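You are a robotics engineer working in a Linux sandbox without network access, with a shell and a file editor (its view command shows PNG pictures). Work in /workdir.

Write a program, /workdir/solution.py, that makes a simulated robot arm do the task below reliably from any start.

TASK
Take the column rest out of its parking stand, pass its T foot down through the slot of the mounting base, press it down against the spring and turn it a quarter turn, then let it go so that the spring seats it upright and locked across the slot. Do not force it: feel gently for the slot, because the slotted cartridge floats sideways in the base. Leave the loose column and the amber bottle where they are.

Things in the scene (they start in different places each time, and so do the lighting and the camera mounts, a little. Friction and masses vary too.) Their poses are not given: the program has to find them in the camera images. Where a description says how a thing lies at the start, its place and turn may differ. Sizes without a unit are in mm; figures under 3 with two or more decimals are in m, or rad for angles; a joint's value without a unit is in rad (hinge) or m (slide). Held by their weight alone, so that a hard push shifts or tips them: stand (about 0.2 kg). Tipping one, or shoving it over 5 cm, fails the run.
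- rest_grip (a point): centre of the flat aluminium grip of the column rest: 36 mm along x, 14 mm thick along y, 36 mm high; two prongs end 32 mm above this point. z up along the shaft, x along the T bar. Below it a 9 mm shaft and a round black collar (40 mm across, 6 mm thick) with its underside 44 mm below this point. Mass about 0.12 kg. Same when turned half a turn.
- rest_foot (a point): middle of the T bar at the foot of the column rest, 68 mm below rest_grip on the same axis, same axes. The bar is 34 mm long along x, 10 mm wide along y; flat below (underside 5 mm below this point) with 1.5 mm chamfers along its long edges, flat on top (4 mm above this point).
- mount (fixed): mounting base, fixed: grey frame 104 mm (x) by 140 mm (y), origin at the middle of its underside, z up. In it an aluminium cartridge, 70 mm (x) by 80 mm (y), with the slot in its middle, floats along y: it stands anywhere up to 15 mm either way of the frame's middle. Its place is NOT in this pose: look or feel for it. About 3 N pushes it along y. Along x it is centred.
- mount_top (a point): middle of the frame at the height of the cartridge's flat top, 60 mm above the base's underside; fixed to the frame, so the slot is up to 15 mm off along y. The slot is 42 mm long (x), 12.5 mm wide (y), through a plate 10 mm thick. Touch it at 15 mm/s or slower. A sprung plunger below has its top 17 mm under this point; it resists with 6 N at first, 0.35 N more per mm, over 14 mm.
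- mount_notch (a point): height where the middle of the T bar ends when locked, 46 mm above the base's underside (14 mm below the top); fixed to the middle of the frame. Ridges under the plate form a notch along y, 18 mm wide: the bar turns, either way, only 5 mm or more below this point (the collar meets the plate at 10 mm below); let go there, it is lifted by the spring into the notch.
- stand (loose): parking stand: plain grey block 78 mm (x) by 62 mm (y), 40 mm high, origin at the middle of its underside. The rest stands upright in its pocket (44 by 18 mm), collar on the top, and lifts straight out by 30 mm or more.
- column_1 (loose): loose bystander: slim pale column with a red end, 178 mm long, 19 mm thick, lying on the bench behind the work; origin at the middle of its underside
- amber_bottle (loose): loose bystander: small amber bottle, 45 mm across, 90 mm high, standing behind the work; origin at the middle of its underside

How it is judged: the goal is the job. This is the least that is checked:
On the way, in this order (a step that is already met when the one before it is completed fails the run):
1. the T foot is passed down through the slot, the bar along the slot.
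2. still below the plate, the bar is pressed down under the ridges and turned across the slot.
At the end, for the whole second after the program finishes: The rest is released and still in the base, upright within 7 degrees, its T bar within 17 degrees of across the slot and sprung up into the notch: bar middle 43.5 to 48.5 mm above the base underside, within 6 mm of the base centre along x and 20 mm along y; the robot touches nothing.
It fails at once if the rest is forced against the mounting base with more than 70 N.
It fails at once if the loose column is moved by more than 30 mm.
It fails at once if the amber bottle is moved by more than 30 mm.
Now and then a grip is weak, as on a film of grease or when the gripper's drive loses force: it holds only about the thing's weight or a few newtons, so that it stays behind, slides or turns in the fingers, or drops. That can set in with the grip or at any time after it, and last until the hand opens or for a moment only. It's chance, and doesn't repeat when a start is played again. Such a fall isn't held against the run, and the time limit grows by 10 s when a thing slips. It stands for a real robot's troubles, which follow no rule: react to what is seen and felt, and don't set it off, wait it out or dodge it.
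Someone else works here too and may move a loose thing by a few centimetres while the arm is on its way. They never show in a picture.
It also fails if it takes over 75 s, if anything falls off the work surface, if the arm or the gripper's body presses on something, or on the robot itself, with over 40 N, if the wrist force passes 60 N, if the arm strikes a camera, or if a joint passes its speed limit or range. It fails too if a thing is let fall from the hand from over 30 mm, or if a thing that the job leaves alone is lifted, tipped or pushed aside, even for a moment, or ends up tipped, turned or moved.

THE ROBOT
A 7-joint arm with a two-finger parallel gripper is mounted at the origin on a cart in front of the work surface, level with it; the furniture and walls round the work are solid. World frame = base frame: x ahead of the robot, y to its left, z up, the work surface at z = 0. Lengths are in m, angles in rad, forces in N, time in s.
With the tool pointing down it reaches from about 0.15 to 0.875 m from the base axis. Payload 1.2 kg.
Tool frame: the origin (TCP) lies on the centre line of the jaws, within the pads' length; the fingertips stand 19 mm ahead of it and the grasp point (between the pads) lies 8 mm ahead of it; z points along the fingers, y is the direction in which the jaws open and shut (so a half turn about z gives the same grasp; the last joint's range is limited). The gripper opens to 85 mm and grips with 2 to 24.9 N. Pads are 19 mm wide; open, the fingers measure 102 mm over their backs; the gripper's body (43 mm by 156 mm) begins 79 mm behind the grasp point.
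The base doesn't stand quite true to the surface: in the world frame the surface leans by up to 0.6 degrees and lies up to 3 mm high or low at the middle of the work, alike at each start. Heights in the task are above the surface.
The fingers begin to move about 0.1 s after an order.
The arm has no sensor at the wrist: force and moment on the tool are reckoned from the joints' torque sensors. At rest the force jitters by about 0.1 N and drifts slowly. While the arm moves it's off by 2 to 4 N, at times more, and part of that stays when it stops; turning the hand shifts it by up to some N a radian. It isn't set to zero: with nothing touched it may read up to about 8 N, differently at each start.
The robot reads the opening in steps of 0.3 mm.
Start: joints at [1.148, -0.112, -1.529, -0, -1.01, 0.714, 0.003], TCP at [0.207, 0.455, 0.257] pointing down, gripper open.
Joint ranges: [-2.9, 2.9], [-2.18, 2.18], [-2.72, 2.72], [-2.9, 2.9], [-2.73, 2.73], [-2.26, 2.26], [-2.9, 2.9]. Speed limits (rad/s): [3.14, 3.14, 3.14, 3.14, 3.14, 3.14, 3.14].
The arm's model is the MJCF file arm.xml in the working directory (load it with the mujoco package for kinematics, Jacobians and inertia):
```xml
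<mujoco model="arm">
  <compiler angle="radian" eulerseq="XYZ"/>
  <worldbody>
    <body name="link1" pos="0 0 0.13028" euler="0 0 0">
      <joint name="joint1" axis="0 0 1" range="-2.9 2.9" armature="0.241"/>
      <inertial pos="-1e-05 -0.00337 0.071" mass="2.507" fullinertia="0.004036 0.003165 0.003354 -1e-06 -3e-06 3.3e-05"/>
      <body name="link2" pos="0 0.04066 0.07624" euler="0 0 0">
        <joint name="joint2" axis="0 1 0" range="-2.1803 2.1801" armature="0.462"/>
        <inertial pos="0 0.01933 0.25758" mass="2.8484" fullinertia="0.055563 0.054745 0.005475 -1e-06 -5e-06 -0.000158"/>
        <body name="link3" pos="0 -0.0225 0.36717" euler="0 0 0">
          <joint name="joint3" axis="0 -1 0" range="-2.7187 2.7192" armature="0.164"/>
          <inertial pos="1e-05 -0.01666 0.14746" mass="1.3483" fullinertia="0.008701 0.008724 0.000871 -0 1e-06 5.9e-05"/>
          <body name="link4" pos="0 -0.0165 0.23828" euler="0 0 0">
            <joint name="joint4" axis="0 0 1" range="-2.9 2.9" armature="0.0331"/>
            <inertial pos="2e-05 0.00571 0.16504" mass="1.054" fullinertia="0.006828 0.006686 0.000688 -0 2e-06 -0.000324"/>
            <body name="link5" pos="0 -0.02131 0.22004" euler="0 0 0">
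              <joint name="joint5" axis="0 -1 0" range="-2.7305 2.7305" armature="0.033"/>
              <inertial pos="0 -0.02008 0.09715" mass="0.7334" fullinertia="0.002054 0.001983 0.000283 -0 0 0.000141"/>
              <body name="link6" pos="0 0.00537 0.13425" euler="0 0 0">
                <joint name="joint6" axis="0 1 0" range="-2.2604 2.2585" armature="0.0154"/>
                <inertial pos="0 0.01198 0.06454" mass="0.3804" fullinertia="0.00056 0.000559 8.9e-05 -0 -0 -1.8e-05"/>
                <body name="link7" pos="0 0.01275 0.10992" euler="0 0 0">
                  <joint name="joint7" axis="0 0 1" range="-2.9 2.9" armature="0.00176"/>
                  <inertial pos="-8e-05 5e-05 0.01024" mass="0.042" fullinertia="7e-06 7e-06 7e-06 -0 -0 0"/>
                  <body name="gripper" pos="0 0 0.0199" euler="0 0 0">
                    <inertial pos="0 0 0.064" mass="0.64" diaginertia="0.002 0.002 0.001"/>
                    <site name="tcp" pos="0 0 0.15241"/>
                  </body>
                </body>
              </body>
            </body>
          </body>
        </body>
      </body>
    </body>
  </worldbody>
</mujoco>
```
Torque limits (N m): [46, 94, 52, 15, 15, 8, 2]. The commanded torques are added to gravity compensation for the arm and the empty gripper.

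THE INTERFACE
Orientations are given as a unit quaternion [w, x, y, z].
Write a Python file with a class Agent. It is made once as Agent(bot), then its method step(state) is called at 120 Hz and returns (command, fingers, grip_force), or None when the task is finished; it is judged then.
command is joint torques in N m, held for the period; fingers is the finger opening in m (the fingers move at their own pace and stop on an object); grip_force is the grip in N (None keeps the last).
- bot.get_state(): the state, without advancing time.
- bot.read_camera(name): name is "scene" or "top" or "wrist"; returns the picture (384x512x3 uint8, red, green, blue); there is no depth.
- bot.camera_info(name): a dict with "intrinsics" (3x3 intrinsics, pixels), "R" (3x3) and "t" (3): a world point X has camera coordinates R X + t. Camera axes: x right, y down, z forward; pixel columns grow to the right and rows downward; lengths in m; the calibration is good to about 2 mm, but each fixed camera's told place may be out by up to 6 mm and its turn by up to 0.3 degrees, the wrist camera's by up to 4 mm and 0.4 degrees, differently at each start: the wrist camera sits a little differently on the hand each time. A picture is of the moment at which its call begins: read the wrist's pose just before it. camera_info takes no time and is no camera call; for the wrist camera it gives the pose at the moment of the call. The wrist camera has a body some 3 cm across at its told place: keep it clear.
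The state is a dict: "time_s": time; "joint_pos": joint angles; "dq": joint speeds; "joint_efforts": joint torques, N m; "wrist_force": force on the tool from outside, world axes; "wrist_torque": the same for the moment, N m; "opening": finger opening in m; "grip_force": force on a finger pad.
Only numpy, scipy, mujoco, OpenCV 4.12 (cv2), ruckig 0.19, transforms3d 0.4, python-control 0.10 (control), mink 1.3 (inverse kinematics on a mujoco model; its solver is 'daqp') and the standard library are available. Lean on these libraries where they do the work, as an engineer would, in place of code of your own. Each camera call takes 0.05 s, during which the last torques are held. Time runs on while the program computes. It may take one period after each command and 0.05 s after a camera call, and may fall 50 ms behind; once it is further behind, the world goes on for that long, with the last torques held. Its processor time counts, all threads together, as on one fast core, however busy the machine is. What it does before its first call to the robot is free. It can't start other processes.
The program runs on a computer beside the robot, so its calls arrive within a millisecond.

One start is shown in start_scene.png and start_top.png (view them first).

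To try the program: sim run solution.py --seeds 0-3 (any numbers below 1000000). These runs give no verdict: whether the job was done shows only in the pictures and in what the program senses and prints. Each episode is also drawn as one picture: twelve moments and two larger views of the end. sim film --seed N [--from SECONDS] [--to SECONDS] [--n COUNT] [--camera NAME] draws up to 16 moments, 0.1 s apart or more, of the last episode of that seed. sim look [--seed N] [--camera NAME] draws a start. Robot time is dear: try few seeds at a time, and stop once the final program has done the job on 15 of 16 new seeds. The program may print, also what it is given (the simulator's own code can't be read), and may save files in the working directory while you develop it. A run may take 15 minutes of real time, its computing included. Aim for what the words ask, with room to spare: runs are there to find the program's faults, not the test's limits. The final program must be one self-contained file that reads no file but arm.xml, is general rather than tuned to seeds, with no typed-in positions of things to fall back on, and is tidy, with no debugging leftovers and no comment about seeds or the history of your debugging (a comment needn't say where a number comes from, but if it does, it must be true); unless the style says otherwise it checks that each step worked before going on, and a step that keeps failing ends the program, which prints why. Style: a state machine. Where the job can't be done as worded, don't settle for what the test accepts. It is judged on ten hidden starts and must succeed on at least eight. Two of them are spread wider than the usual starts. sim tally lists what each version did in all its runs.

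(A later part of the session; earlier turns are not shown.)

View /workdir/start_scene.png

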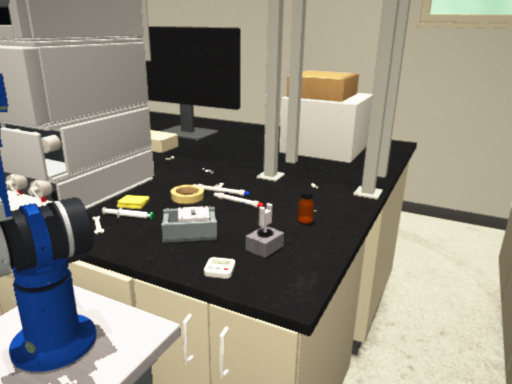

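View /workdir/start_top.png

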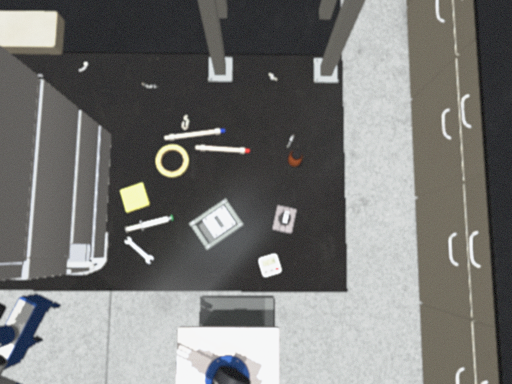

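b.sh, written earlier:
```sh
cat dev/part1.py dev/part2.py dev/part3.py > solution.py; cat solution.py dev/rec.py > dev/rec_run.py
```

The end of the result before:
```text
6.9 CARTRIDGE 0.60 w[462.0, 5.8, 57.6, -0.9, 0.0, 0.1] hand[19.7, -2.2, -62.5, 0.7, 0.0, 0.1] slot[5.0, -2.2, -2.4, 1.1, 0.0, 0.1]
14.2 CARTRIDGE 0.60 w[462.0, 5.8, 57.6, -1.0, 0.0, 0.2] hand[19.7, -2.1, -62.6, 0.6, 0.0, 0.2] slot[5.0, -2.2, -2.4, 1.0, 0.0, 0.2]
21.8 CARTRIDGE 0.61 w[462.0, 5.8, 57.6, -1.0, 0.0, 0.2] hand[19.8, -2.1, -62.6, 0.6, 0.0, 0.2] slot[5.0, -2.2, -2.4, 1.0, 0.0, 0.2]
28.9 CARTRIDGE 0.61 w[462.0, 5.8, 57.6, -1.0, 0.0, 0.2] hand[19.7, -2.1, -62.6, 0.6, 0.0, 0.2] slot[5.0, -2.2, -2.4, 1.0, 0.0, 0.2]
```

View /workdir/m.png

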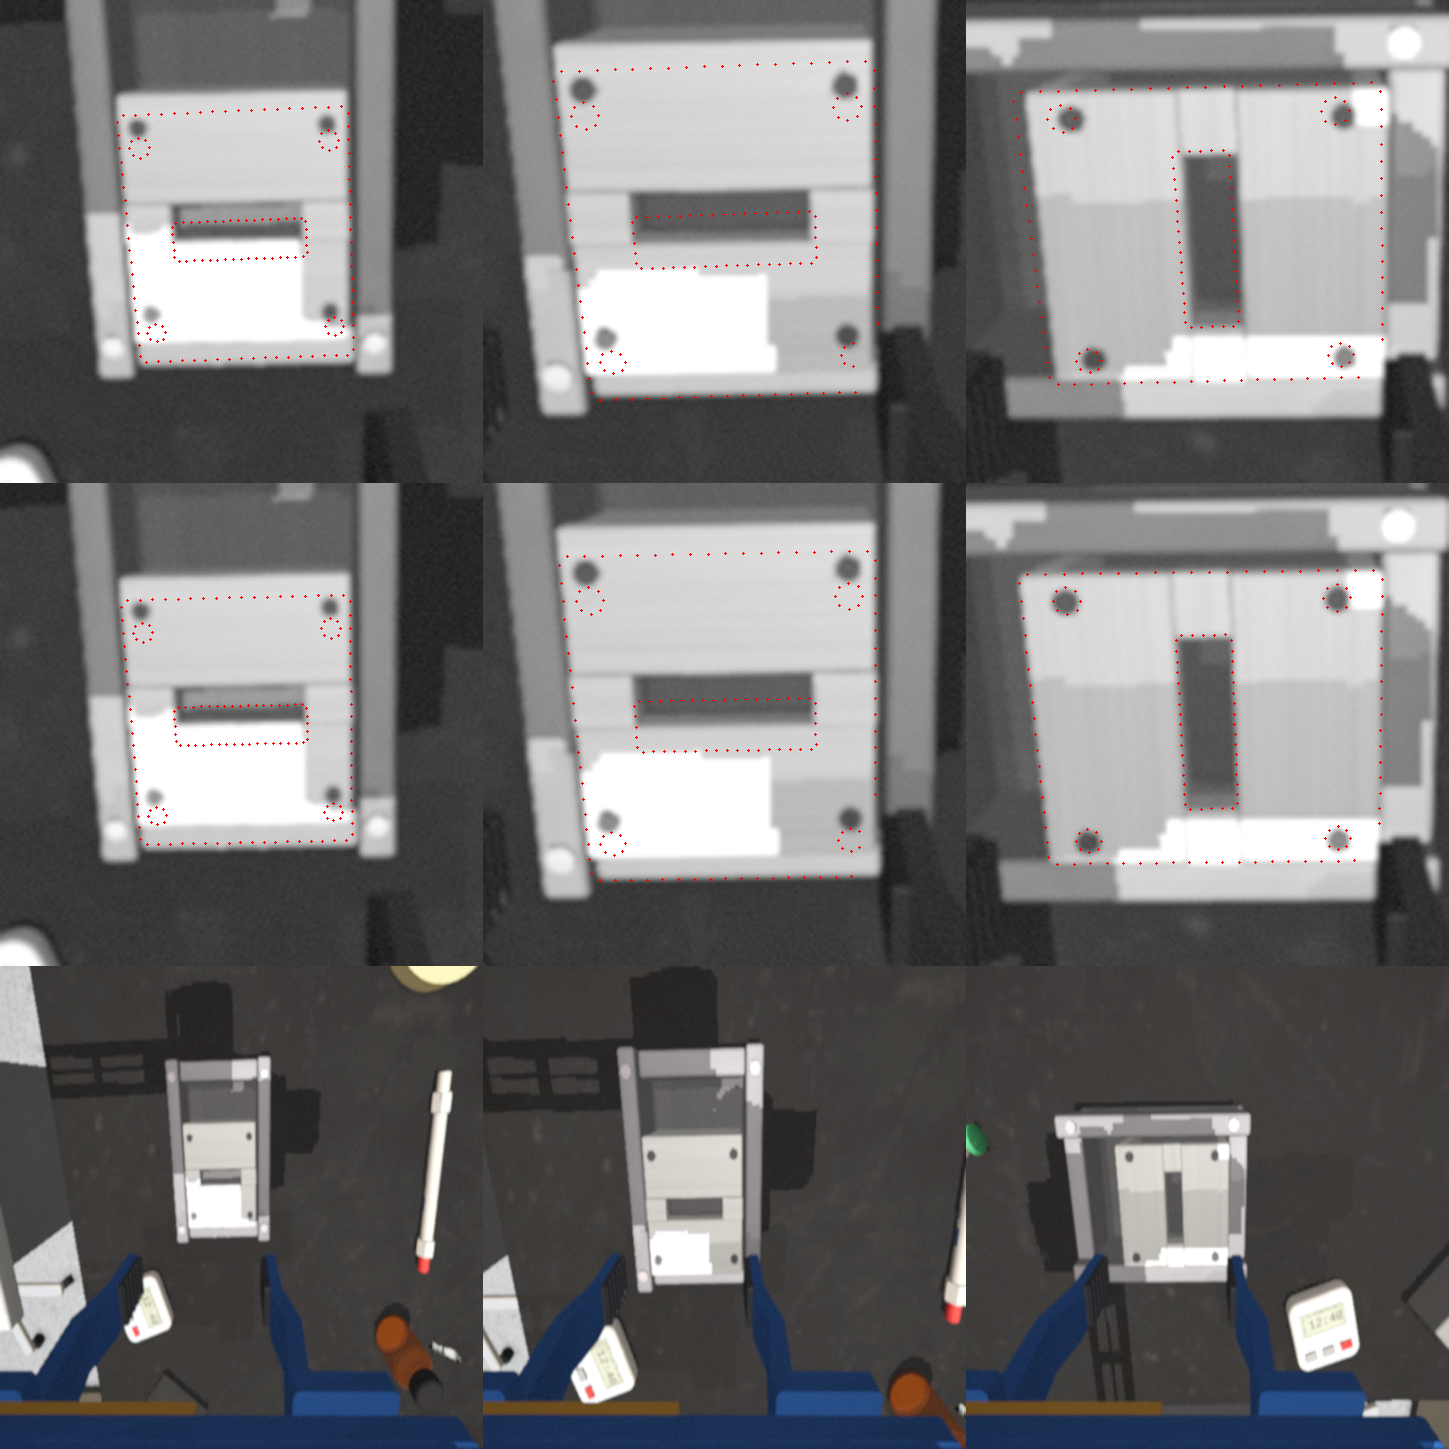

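```bash
cd /workdir; python - <<'E'
def rep(s,a,b):
    assert a in s,a
    return s.replace(a,b)
s=open('dev/part1.py').read()
s=rep(s,'def spot(','''def calibrate_on(views, model, guesses, radius, freedom):
    """Locate a level thing in views from several turns of the hand, and correct the camera's place on it."""
    equations, places = [], []
    for view in views:
        rough, = yield from search(view, model, guesses, radius)
        equations.extend(np.c_[np.eye(2), -view.carrier[:2, :2]])
        places.extend(rough.pose[:2, 3])
    rough.pose[:2, 3], correction = np.linalg.lstsq(equations, places, rcond=None)[0].reshape(2, 2)
    views[0].eye[:2, 3] += correction
    return (yield from fit(views, model, rough.pose, freedom, calibrate=True))


def spot(''')
open('dev/part1.py','w').write(s)
s=open('dev/part3.py').read()
s=rep(s,'''        rough, = yield from search(views[-1], CARTRIDGE, turns(self.slot, 8 * DEG, 2 * DEG), 35 * MM)
''','')
s=rep(s,'fit(views, CARTRIDGE, rough.pose, LEVEL, calibrate=True)','calibrate_on(views, CARTRIDGE, turns(self.slot, 8 * DEG, 2 * DEG), 35 * MM, LEVEL)')
s=rep(s,'"RELEASE INSPECT','"REGRIP RELEASE INSPECT')
s=rep(s,'''        yield from self.arm.wait(0.1)
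''','''        yield from self.arm.wait(0.2)
''')
s=rep(s,'''        if abs(self.slack) > 2 * MM or self.arm.state["grip_force"] < 0.6 * GRIP_FORCE:
            raise Setback("the fingers have no firm hold of the grip", State.RELEASE)
        yield from self.measure_hold()
''','''        if abs(self.slack) > 2 * MM:
            raise Setback("the fingers did not close on the grip", State.RELEASE)
        yield from self.measure_hold()
        if self.feeble():
            raise Setback("the fingers grip too weakly", State.REGRIP)
''')
s=rep(s,'''> 4 * MM:
            yield from self.put(start, 0.03, until=lambda: self.load > TOUCH_FORCE)
            raise Setback("the rest slides in the fingers", State.RELEASE)''','''> 3 * MM or self.feeble():
            yield from self.put(start, 0.03, until=lambda: self.load > TOUCH_FORCE)
            raise Setback("the rest is not held firmly", State.REGRIP)''')
s=rep(s,'turn with", State.RELEASE','turn with", State.REGRIP')
s=rep(s,'''        if slip > 4 * MM or self.height(self.rest_in_hand) > UNDER_RIDGES - 1 * MM:
            raise Setback("the bar did not go under the ridges", State.RELEASE)''','''        if slip > 4 * MM:
            raise Setback("the rest slid in the fingers", State.REGRIP)
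        if self.height(self.rest_in_hand) > UNDER_RIDGES - 1 * MM:
            raise Setback("the bar did not go under the ridges", State.REGRIP)''')
s=rep(s,'freely", State.RELEASE','freely", State.REGRIP')
s=rep(s,'''    def release(self):''','''    def regrip(self):
        """Let go of the rest where it is supported and, if it stays upright, take hold of it afresh."""
        yield from self.release()
        if max(lean(self.arm.tool @ DOWN), lean(self.rest)) > 15 * DEG:
            return State.INSPECT
        match = yield from fit([(yield from self.look())], REST, self.rest, LOOSE)
        if match.score < RECOGNISED or lean(match.pose) > 4 * DEG:
            return State.INSPECT
        self.rest = match.pose
        yield from self.go(facing(upright(self.rest), heading(self.arm.tool)) @ DOWN, 0.06)
        return State.GRASP

    def release(self):''')
s=rep(s,'''    def dropped(self):''','''    def feeble(self):
        return self.arm.state["grip_force"] < 0.8 * GRIP_FORCE

    def dropped(self):''')
s=rep(s,'until=lambda: self.arm.state["grip_force"] > 0.8 * GRIP_FORCE','until=lambda: not self.feeble()')
s=rep(s,'''A rest that slipped is released where it is supported, and one that
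    fell is looked for in SEARCH; either way INSPECT measures it and leads back to REACH.''','''A weak hold leads to REGRIP, and a fall to SEARCH. If INSPECT finds
    the rest anywhere but locked, it leads back to REACH.''')
s=rep(s,'MAX_VISITS = 7','MAX_VISITS = 8')
open('dev/part3.py','w').write(s)
E
cat > dev/drop.py <<'E'
_R=Agent
class Agent(_R):
    t0=None
    def hook(s,st,r):
        if s.t0 is None and s.held is not None and s.arm.tool[2,3]>.17 and np.linalg.norm((s.arm.tool-s.slot)[:2,3])<DROP*np.linalg.norm((s.stand-s.slot)[:2,3]): s.t0=st['time_s'];print('drop',s.t0)
        if s.t0 and st['time_s']<s.t0+.25: return r[0],.022,r[2]
        return r
E
sh b.sh; (cat dev/rec_run.py dev/drop.py; echo DROP=.85) > dev/drop_run.py; sim run dev/drop_run.py --seeds 5
```

```text
seed 5: stopped at 75.00 s: out of time (75.0 s, 0.45 s of it while the program computed)
  peaks (forces smoothed over 0.04 s; joint_speed as a share of its limit): {'wrist_N': 10.91, 'joint_speed': 0.6}
  printed:
    drop 16.0333
     16.7 s  CARRY: the rest has slipped out of the fingers
     28.7 s  REACH: the rest is no longer where it was seen
     37.8 s  REACH: the rest is no longer where it was seen
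     46.7 s  REACH: the rest is no longer where it was seen
     55.8 s  REACH: the rest is no longer where it was seen
     64.6 s  REACH: the rest is no longer where it was seen
     73.5 s  REACH: the rest is no longer where it was seen
    data/r7352.pkl
seed 5 drawn, picture: /workdir/pics/film_9_5.png
1 run
```

```bash
cd /workdir; python dev/show.py data/r7352.pkl 5 38; cp data/r7352.pkl data/drop5.pkl
```

View /workdir/m.png

View /workdir/pics/film_9_5.png

```text
7.0 CARTRIDGE 0.97 w[458.8, 9.0, 58.0, -1.0, -0.0, -0.3] hand[16.5, 1.0, -62.2, 0.6, -0.0, -0.3] slot[1.7, 0.9, -2.0, 1.0, -0.0, -0.3]
9.8 PARKED_REST 0.74 w[369.1, -265.8, 81.8, -41.5, 0.5, -0.2] hand[3.5, -0.8, -78.1, 3.4, 0.5, -0.2] slot[-84.9, -276.3, 23.9, -40.5, 0.5, -0.2]
9.8 REST 0.78 w[369.8, -266.1, 82.1, -42.5, 0.4, -0.1] hand[4.2, -0.6, -77.8, 2.4, 0.4, -0.1] slot[-84.3, -276.6, 24.2, -41.5, 0.4, -0.1]
12.8 REST 0.75 w[369.6, -266.0, 82.2, -41.9, -0.1, 0.2] hand[-0.2, 0.0, -0.2, 0.5, -0.1, 0.2] slot[-84.4, -276.5, 24.3, -40.9, -0.1, 0.2]
13.8 REST 0.77 w[370.0, -265.8, 82.4, -42.5, 0.1, 0.2] hand[-0.0, 0.1, -0.0, -0.0, 0.1, 0.1] slot[-84.1, -276.3, 24.4, -41.5, 0.1, 0.2]
14.7 REST 0.80 w[370.0, -265.9, 97.3, -42.5, 0.1, 0.2] hand[0.1, 0.0, 0.1, -0.0, 0.1, 0.2] slot[-84.0, -276.4, 39.4, -41.5, 0.1, 0.2]
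19.2 REST 0.59 w[488.6, -14.7, 83.6, 88.5, 0.8, 3.7] hand[42.1, 45.0, -156.1, 98.6, 0.7, 3.6] slot[30.2, -23.2, 25.6, 89.5, 0.8, 3.7]
19.2 REST 0.42 w[380.6, -224.1, 83.4, -44.0, 4.7, 1.6] hand[-27.5, -180.0, -156.6, -33.9, 4.7, 1.7] slot[-74.2, -234.4, 25.4, -43.0, 4.7, 1.6]
19.6 REST 0.49 w[490.5, -21.2, 114.7, -91.3, 1.8, -3.6] hand[45.1, 38.9, -124.9, -81.2, 1.9, -3.5] slot[32.2, -29.6, 56.8, -90.3, 1.8, -3.6]
19.6 REST 0.43 w[396.2, -210.9, 116.1, 136.9, -4.3, 1.7] hand[-14.5, -164.4, -123.9, 146.9, -4.4, 1.6] slot[-58.8, -221.0, 58.1, 137.9, -4.3, 1.7]
20.1 REST 0.47 w[491.6, -24.3, 134.1, -91.1, 0.6, -3.6] hand[46.8, 36.1, -105.5, -81.0, 0.7, -3.6] slot[33.4, -32.7, 76.2, -90.1, 0.6, -3.6]
20.1 REST 0.34 w[478.8, -71.8, 132.9, -103.4, -0.2, 3.0] hand[42.5, -13.0, -106.8, -93.3, -0.1, 3.0] slot[21.4, -80.4, 75.0, -102.4, -0.2, 3.0]
20.4 FALLEN_REST 0.86 w[453.9, -82.1, 15.4, 165.8, -4.0, 96.0] hand[19.8, -27.2, -224.4, 175.9, -4.0, 96.0] slot[-3.4, -91.1, -42.6, 166.8, -4.0, 96.0]
20.4 FALLEN_REST 0.56 w[490.9, 30.5, 14.0, 179.1, -0.7, 93.5] hand[36.5, 90.0, -225.6, -170.9, -0.6, 93.4] slot[31.7, 22.0, -44.0, -179.9, -0.7, 93.5]
20.8 FALLEN_REST 0.77 w[465.5, -84.6, 18.0, -158.5, 82.4, 125.2] hand[31.6, -27.7, -221.7, -148.9, 82.5, 124.7] slot[8.3, -93.5, -39.9, -157.5, 82.4, 125.2]
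20.8 FALLEN_REST 0.75 w[434.2, -35.0, 16.4, 93.9, 83.0, -86.8] hand[-7.9, 15.7, -223.3, 103.6, 82.9, -87.2] slot[-23.9, -44.4, -41.6, 94.9, 83.0, -86.8]
21.2 FALLEN_REST 0.52 w[493.3, -1.1, 67.6, -0.4, 0.1, 97.5] hand[44.4, 59.3, -172.0, 9.7, 0.1, 97.6] slot[34.6, -9.4, 9.6, 0.6, 0.1, 97.5]
21.2 FALLEN_REST 0.47 w[491.8, 21.8, 73.9, 179.1, -1.4, 99.5] hand[38.9, 81.5, -165.7, -170.9, -1.3, 99.4] slot[32.7, 13.4, 16.0, -179.9, -1.4, 99.5]
21.6 FALLEN_REST 0.48 w[494.3, 139.2, 80.1, 24.2, 87.8, -74.8] hand[20.8, 197.6, -159.3, 35.8, 87.8, -73.3] slot[33.2, 130.8, 22.2, 25.2, 87.8, -74.8]
21.6 FALLEN_REST 0.42 w[492.9, -45.7, 72.9, -94.6, 88.8, -93.0] hand[51.8, 15.3, -166.8, -82.6, 88.9, -91.1] slot[35.0, -54.0, 14.9, -93.6, 88.8, -93.0]
25.0 FALLEN_REST 0.85 w[453.8, -82.2, 13.0, 166.6, -2.2, 102.1] hand[0.2, -0.4, -117.0, 144.5, -2.1, 102.1] slot[-3.4, -91.3, -44.9, 167.6, -2.2, 102.1]
25.1 FALLEN_REST 0.85 w[453.8, -82.2, 13.0, 166.6, -2.2, 102.1] hand[0.2, -0.4, -117.0, 144.5, -2.1, 102.1] slot[-3.4, -91.3, -44.9, 167.6, -2.2, 102.1]
25.2 FALLEN_REST 0.85 w[453.8, -82.2, 12.9, 166.7, -2.2, 102.9] hand[0.2, -0.1, -117.5, -145.9, -2.2, 102.9] slot[-3.5, -91.3, -45.0, 167.7, -2.2, 102.9]
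28.7 FALLEN_REST 0.26 w[454.0, -80.0, 12.1, 166.8, -1.9, 105.1] hand[0.9, 6.2, -14.6, 90.1, -0.5, 75.4] slot[3.2, 89.1, -45.9, -12.2, -1.9, 105.1]
33.8 FALLEN_REST 0.85 w[453.4, -82.3, 12.5, 165.8, -3.3, 101.9] hand[-0.2, 0.2, -117.6, 119.6, -3.3, 101.9] slot[3.8, 91.3, -45.5, -13.2, -3.3, 101.9]
33.9 FALLEN_REST 0.85 w[453.4, -82.3, 12.5, 165.8, -3.5, 101.9] hand[-0.2, 0.2, -117.6, 119.6, -3.4, 101.9] slot[3.8, 91.3, -45.5, -13.2, -3.5, 101.9]
34.0 FALLEN_REST 0.85 w[453.4, -82.3, 12.5, 165.8, -3.3, 101.9] hand[-0.1, -0.8, -117.6, -171.1, -3.3, 102.0] slot[3.8, 91.3, -45.5, -13.2, -3.3, 101.9]
37.8 FALLEN_REST 0.31 w[454.2, -80.0, 13.5, 166.3, -4.3, 100.0] hand[-0.1, 4.9, -12.1, 91.0, -1.3, 70.3] slot[3.1, 89.0, -44.5, -12.7, -4.3, 100.0]
```

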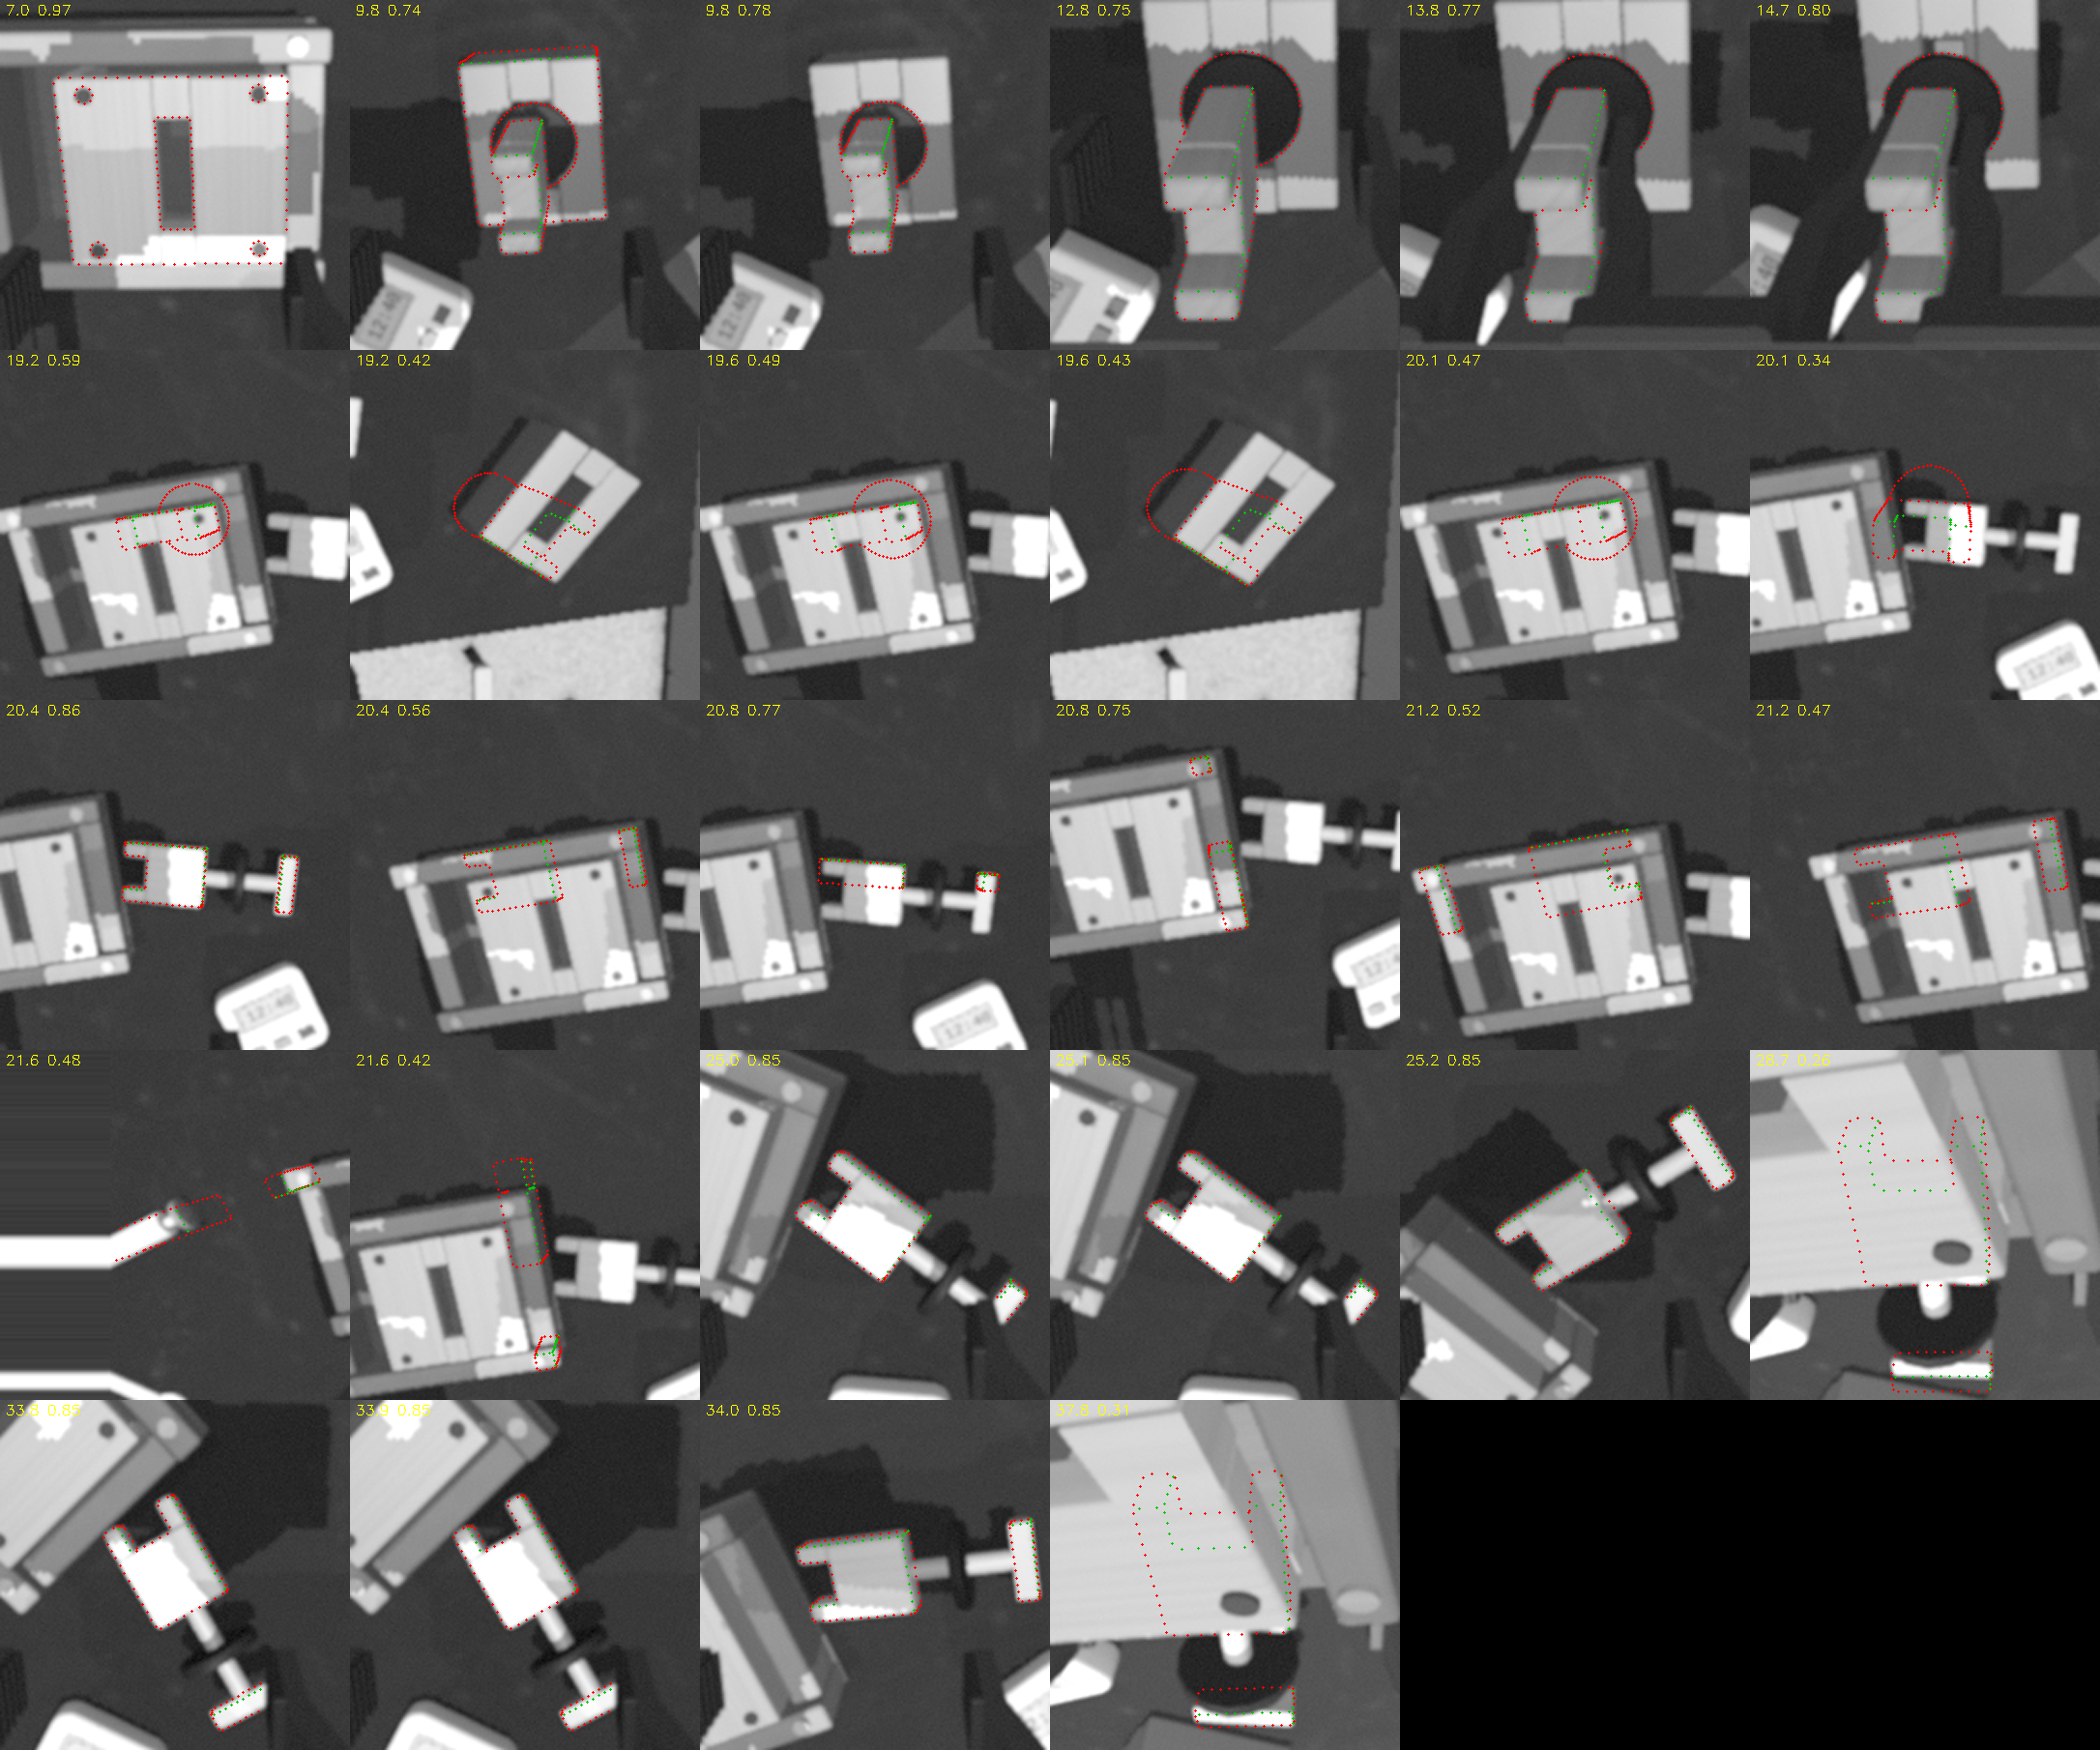

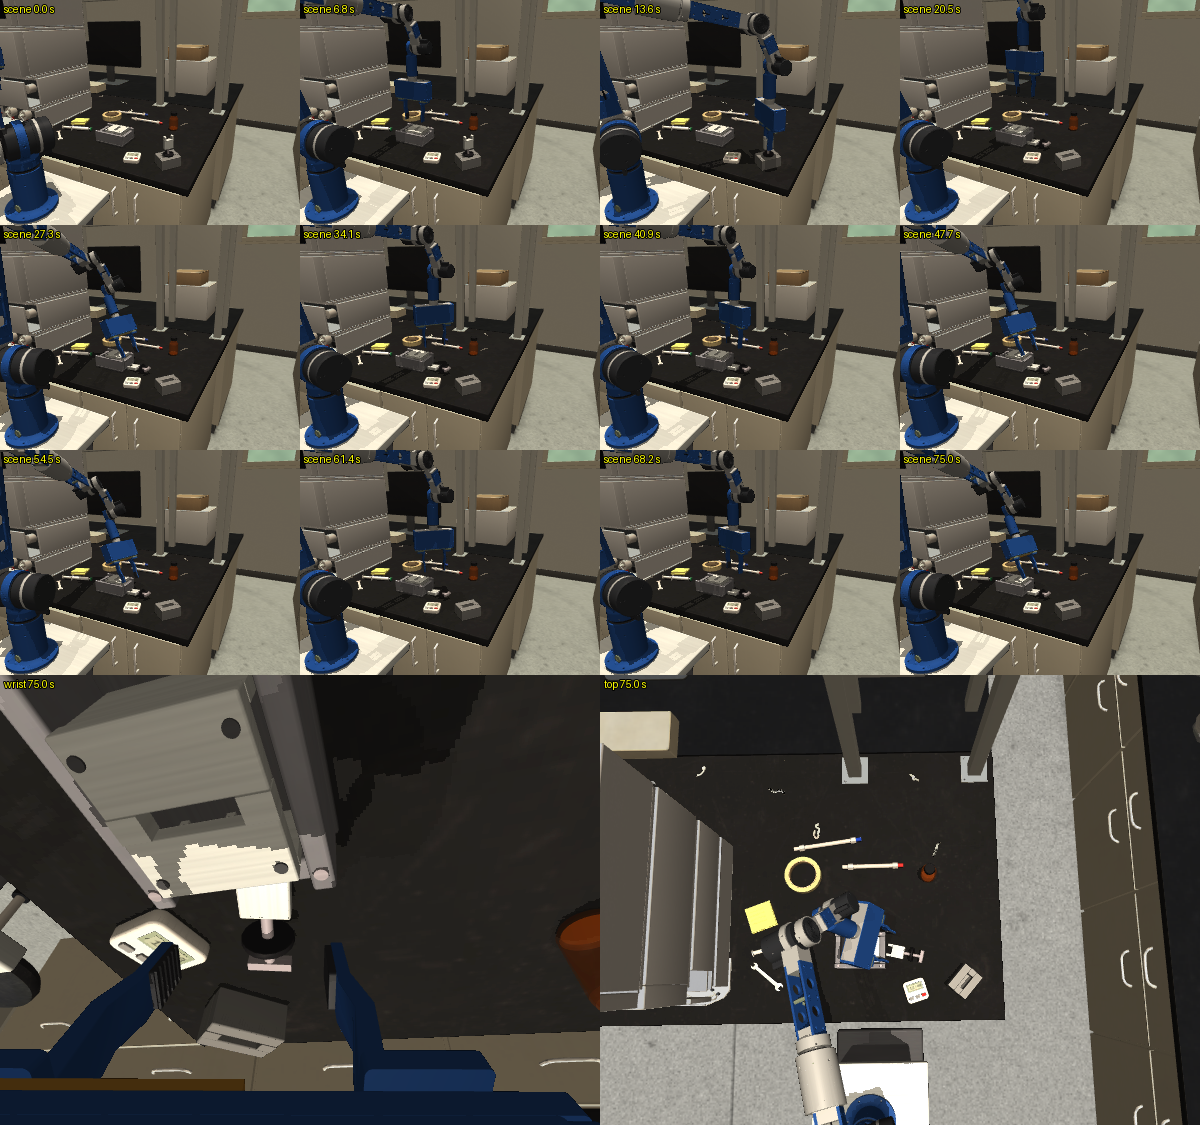

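```bash
cd /workdir; python - <<'E'
def rep(s,a,b):
    assert a in s,a
    return s.replace(a,b)
def between(s,a,b,new):
    i=s.index(a);j=s.index(b,i);return s[:i]+new+s[j:]
s=open('dev/part1.py').read()
s=between(s,'FALLEN_REST = ','PARKED_REST =','FALLEN_REST = fallen_rest_model()\n')
s=rep(s,'def cartridge_model','''def fallen_rest_model():
    """From the side, shaft and foot show too. The collar, as dark as the bench, only hides things."""
    model = rest_model().box((0, 0, -68.5), (34, 10, 9), spacing=3, rounding=0.4)
    model.box((0, 0, -28), (7.5, 7.5, 20), axes="z").box((0, 0, -54), (7.5, 7.5, 20), axes="z")
    model.box((0, 0, -41), (38, 22, 6), axes="").box((0, 0, -41), (22, 38, 6), axes="")
    model.samples = model.samples[model.samples[:, -1] == PALE]
    return model


def cartridge_model''')
s=rep(s,'''rounding=0.0):
        """A box or, with no height, the outline of a level rectangle."""''','''rounding=0.0, axes="xyz"):
        """A box's edges along `axes` or, with no height, the outline of a level rectangle."""''')
s=rep(s,'if flat and side_b < 0:','if (flat and side_b < 0) or "xyz"[along] not in axes:')
s=rep(s,'''        self.grey = cv2''','''        self.picture = picture
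        self.grey = cv2''')
s=rep(s,'def turns(','''def amber_places(view, height):
    """Where the amber patches of a picture are, taken to be at a given height."""
    amber = cv2.inRange(cv2.cvtColor(view.picture, cv2.COLOR_RGB2HSV), (4, 130, 60), (17, 255, 230))
    _, _, stats, centres = cv2.connectedComponentsWithStats(amber)
    return [view.point_at(centre, height) for centre in centres[1:][stats[1:, cv2.CC_STAT_AREA] > 25]]


def turns(''')
open('dev/part1.py','w').write(s)

s=open('dev/part2.py').read()
s=s.replace('"ZYX"','"ZXY"').replace('yaw, pitch, roll','yaw, roll, pitch').replace('wrist[2] < 0.15','wrist[2] < 0.12')
open('dev/part2.py','w').write(s)

s=open('dev/part3.py').read()
s=between(s,'def model_for','def hand_over','''def lies(rest):
    return lean(rest) > 30 * DEG


def model_for(rest):
    return FALLEN_REST if lies(rest) else REST


def postures():
    """Ways in which a rest that left the hand may have come to lie or stand, likeliest first."""
    flat, on_edge = pose((0, 0, 13 * MM), (101 * DEG, 0, 0)), pose((0, 0, 19 * MM), (0, 92 * DEG, 0))
    standing = [shift(z=height) for height in (PARKED, PLATE_TOP + FOOT_ON_PLUNGER, PLATE_TOP + FOOT_ON_PLATE)]
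    raised = [shift(z=floor) @ lying for floor in (PLATE_TOP, 40 * MM) for lying in (flat, on_edge)]
    propped = [pose((0, 0, height * MM), (angle * DEG, 0, 0)) for height, angle in ((55, 45), (40, 65), (25, 130))]
    return [flat, on_edge, *standing, *raised, *propped]


''')
s=between(s,'    if lean(rest) < 30 * DEG:\n        return [facing','def squared_by','''    if not lies(rest):
        return [facing(rest, bearing(rest)) @ DOWN]
    sides = sorted((rest @ spin(k * np.pi / 2) for k in range(4)), key=lambda side: side[2, 0])
    return [side @ pitch(sign * min(lean(rest) - tilt * DEG, 88 * DEG)) @ shift(z=12 * MM) @ DOWN
            for side, sign in ((sides[0], -1), (sides[-1], 1)) for tilt in (30, 20, 10, 45)]


def clearance(tool, eye, obstacles):
    """Least distance from the open hand, its camera and the wrist, taken as spheres, to boxes (pose, half size)."""
    spheres = [(0, side * (OPEN_FOR_LYING / MM / 2 + 5 - 0.2 * z), z, 10) for side in (-1, 1) for z in range(10, -70, -10)]
    spheres += [(x, y, z, 3) for x in (-21, 21) for y in range(-78, 79, 13) for z in (-71, -100, -130)]
    spheres += [(0, 0, z, 45) for z in range(-170, -300, -30)] + [(*eye[:3, 3] / MM, 30)]
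    centres, radii = np.split(np.array(spheres) * MM, [3], axis=1)
    outside = [np.maximum(np.abs(transform(relative(box, tool), centres)) - half, 0) for box, half in obstacles]
    return (np.linalg.norm(outside, axis=2) - radii.T).min()


''')
s=between(s,'LYING_FLAT =','\n# Heights of','')
s=rep(s,'OPEN, SHUT = 70 * MM, 0.0','OPEN, OPEN_FOR_LYING, SHUT = 70 * MM, 50 * MM, 0.0')
s=rep(s,'''        self.false_stands = []
''','''        self.base = None  # middle of the frame at the same height
        self.bottles = []
        self.false_stands, self.false_rests = [], []  # sightings that a closer look did not bear out
''')
s=rep(s,'''        self.stand = None  # the rest as it was first seen, parked
        self.base = None  # middle of the frame at the same height
''','''        self.base = None  # middle of the frame at the same height
        self.stand = None  # the rest as it was first seen, parked
''')
s=rep(s,'''        return State.MEASURE_SLOT
''','''        self.base, self.bottles = frame.pose, amber_places(view, 45 * MM)
        return State.MEASURE_SLOT
''')
s=rep(s,'''        self.slot = upright(match.pose)
''','''        self.base = upright(match.pose) @ relative(self.slot, self.base)
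        self.slot = upright(match.pose)
''')
s=rep(s,'self.rest = rest.pose\n','self.stand, self.rest = parked.pose, rest.pose\n')
s=rep(s,'''        standoff = grasp''','''        self.fingers = OPEN_FOR_LYING if lies(self.rest) else OPEN
        standoff = grasp''')
s=rep(s,'''        match = yield from fit([(yield from self.look())], model_for(self.rest), self.rest, LOOSE)
''','''        if lies(self.rest):
            return State.GRASP  # this low the camera may not see it; the fingers will tell
        match = yield from fit([(yield from self.look())], REST, self.rest, LOOSE)
''')
s=between(s,'''        yield from self.measure_hold()
        if self.feeble():''','''        return State.PRESS if''','''        if self.feeble():
            raise Setback("the fingers grip too weakly", State.REGRIP)
        self.slot_misses = 0
        if lies(self.rest):
            return State.CARRY
        yield from self.measure_hold()
''')
s=rep(s,'yield from self.arm.wait(0.2)','yield from self.arm.wait(0.3)')
s=rep(s,'''        if match.score < RECOGNISED:
            raise Setback("the rest is not under''','''        if match.score < RECOGNISED:
            self.false_rests.append(self.rest)
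            raise Setback("the rest is not under''')
s=between(s,'        postures = [shift','        if match.score < RECOGNISED:','''        match = best_of([])
        for posture in postures():
            model, guesses = model_for(posture), turns(shift(*self.rest[:2, 3]) @ posture, np.pi, 10 * DEG)
            for rough in (yield from spot(view, model, guesses, 0.2))[:2]:
                fitted = yield from fit([view], model, rough.pose, LOOSE)
                if all(distance(fitted.pose, other) > 5 * MM for other in self.false_rests):
                    match = best_of([match, fitted])
            if match.score > 0.8:
                break
''')
s=rep(s,'''            raise Setback("the rest is nowhere''','''            self.rest = self.slot if distance(self.rest, self.slot) > distance(self.rest, self.stand) else self.stand
            self.false_rests.clear()
            raise Setback("the rest is nowhere''')
s=rep(s,''': standing, or lying on bench or base."""''','."""')
s=between(s,'    def choose_grasp','    # ------------------------------------------------------------ sensing','''    def has_room(self, tool):
        """Whether a slanted hand stays clear of the things round it, and leans to the open side of the work."""
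        obstacles = [(self.base @ shift(z=-30 * MM), np.array([50, 68, 30]) * MM),
                     (self.stand @ shift(z=-64 * MM), np.array([39, 31, 20]) * MM),
                     *((pose(place), np.array([35, 35, 50]) * MM) for place in self.bottles)]
        open_side = (self.stand - self.slot)[:2, 3]
        leans_away = tool[:2, 2] @ open_side / np.linalg.norm(open_side)
        return clearance(tool, self.wrist_eye, obstacles) > 0 and leans_away < 0.55

    def choose_grasp(self):
        """The first grasp from which the arm gets the foot into the slot; heads the slot to suit it."""
        for grasp in grasps(self.rest):
            held = relative(grasp, self.rest)
            tool_in_slot = shift(z=FOOT_ON_PLUNGER) @ np.linalg.inv(held)
            outward = facing(self.slot, bearing(self.slot) - heading(tool_in_slot))
            for slot in (outward, outward @ spin(np.pi)):
                tools = [grasp @ shift(z=-30 * MM), grasp, *self.route(grasp, held, slot), slot @ tool_in_slot]
                if not lies(self.rest) or (all(map(self.has_room, tools)) and (yield from self.arm.can_follow(tools))):
                    self.slot = slot
                    return grasp
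                yield BUSY
        self.false_rests.append(self.rest)
        raise Setback("the hand has no room to pick the rest up as it lies", State.SEARCH)

''')
s=rep(s,'model = model_for(self.rest_in_hand)','model = model_for(DOWN @ self.held)')
s=rep(s,'''(distance(rest @ FOOT, self.slot) < 35 * MM and lean(rest) < 30 * DEG
                and self.height(rest) < FOOT_IN_SLOT)''','distance(rest @ FOOT, self.slot) < 35 * MM and not lies(rest) and self.height(rest) < FOOT_IN_SLOT')
open('dev/part3.py','w').write(s)
E
sh b.sh; (cat dev/rec_run.py dev/drop.py; echo DROP=.85) > dev/drop_run.py; sim run dev/drop_run.py --seeds 5;sim run dev/drop_run.py --seeds 7-8
```

```text
seed 5: ran (70.56 s, 0.46 s of it while the program computed)
  peaks (forces smoothed over 0.04 s; joint_speed as a share of its limit): {'wrist_N': 16.0, 'joint_speed': 0.73}
  printed:
    drop 15.8583
     16.5 s  CARRY: the rest has slipped out of the fingers
     38.1 s  the rest moved in the fingers on the way; allowing for it
     41.7 s  INSERT: the foot met the plate
     45.5 s  INSERT: the foot met the plate
     49.2 s  INSERT: the hold is too far off to press and turn with
     68.8 s  locked: -1.2 deg from across the slot, leaning 0.7 deg, bar 0.3 mm off centre and 13.8 mm below the top
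    data/r7352.pkl
seed 5 drawn, picture: /workdir/pics/film_10_5.png
1 run
seed 7: ran (68.81 s, 0.53 s of it while the program computed)
  peaks (forces smoothed over 0.04 s; joint_speed as a share of its limit): {'wrist_N': 14.81, 'joint_speed': 0.74}
  printed:
    drop 15.7833
     16.5 s  CARRY: the rest has slipped out of the fingers
     39.8 s  ALIGN: the foot is not yet over the slot
     40.8 s  ALIGN: the foot is not yet over the slot
     45.6 s  INSERT: the hold is too far off to press and turn with
     56.4 s  GRASP: the fingers grip too weakly
     67.1 s  locked: 0.0 deg from across the slot, leaning 0.5 deg, bar -0.1 mm off centre and 14.1 mm below the top
    data/r69759.pkl
seed 8: stopped at 75.00 s: out of time (75.0 s, 1.15 s of it while the program computed)
  peaks (forces smoothed over 0.04 s; joint_speed as a share of its limit): {'wrist_N': 2.63, 'joint_speed': 0.48}
  printed:
    drop 16.2167
     16.9 s  CARRY: the rest has slipped out of the fingers
     28.2 s  INSPECT: the rest is not under the hand
     41.5 s  INSPECT: the rest is not under the hand
     52.7 s  INSPECT: the rest is not under the hand
     64.4 s  INSPECT: the rest is not under the hand
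    data/r70473.pkl
seed 7 drawn, picture: /workdir/pics/film_12_7.png
seed 8 drawn, picture: /workdir/pics/film_12_8.png
2 run
```

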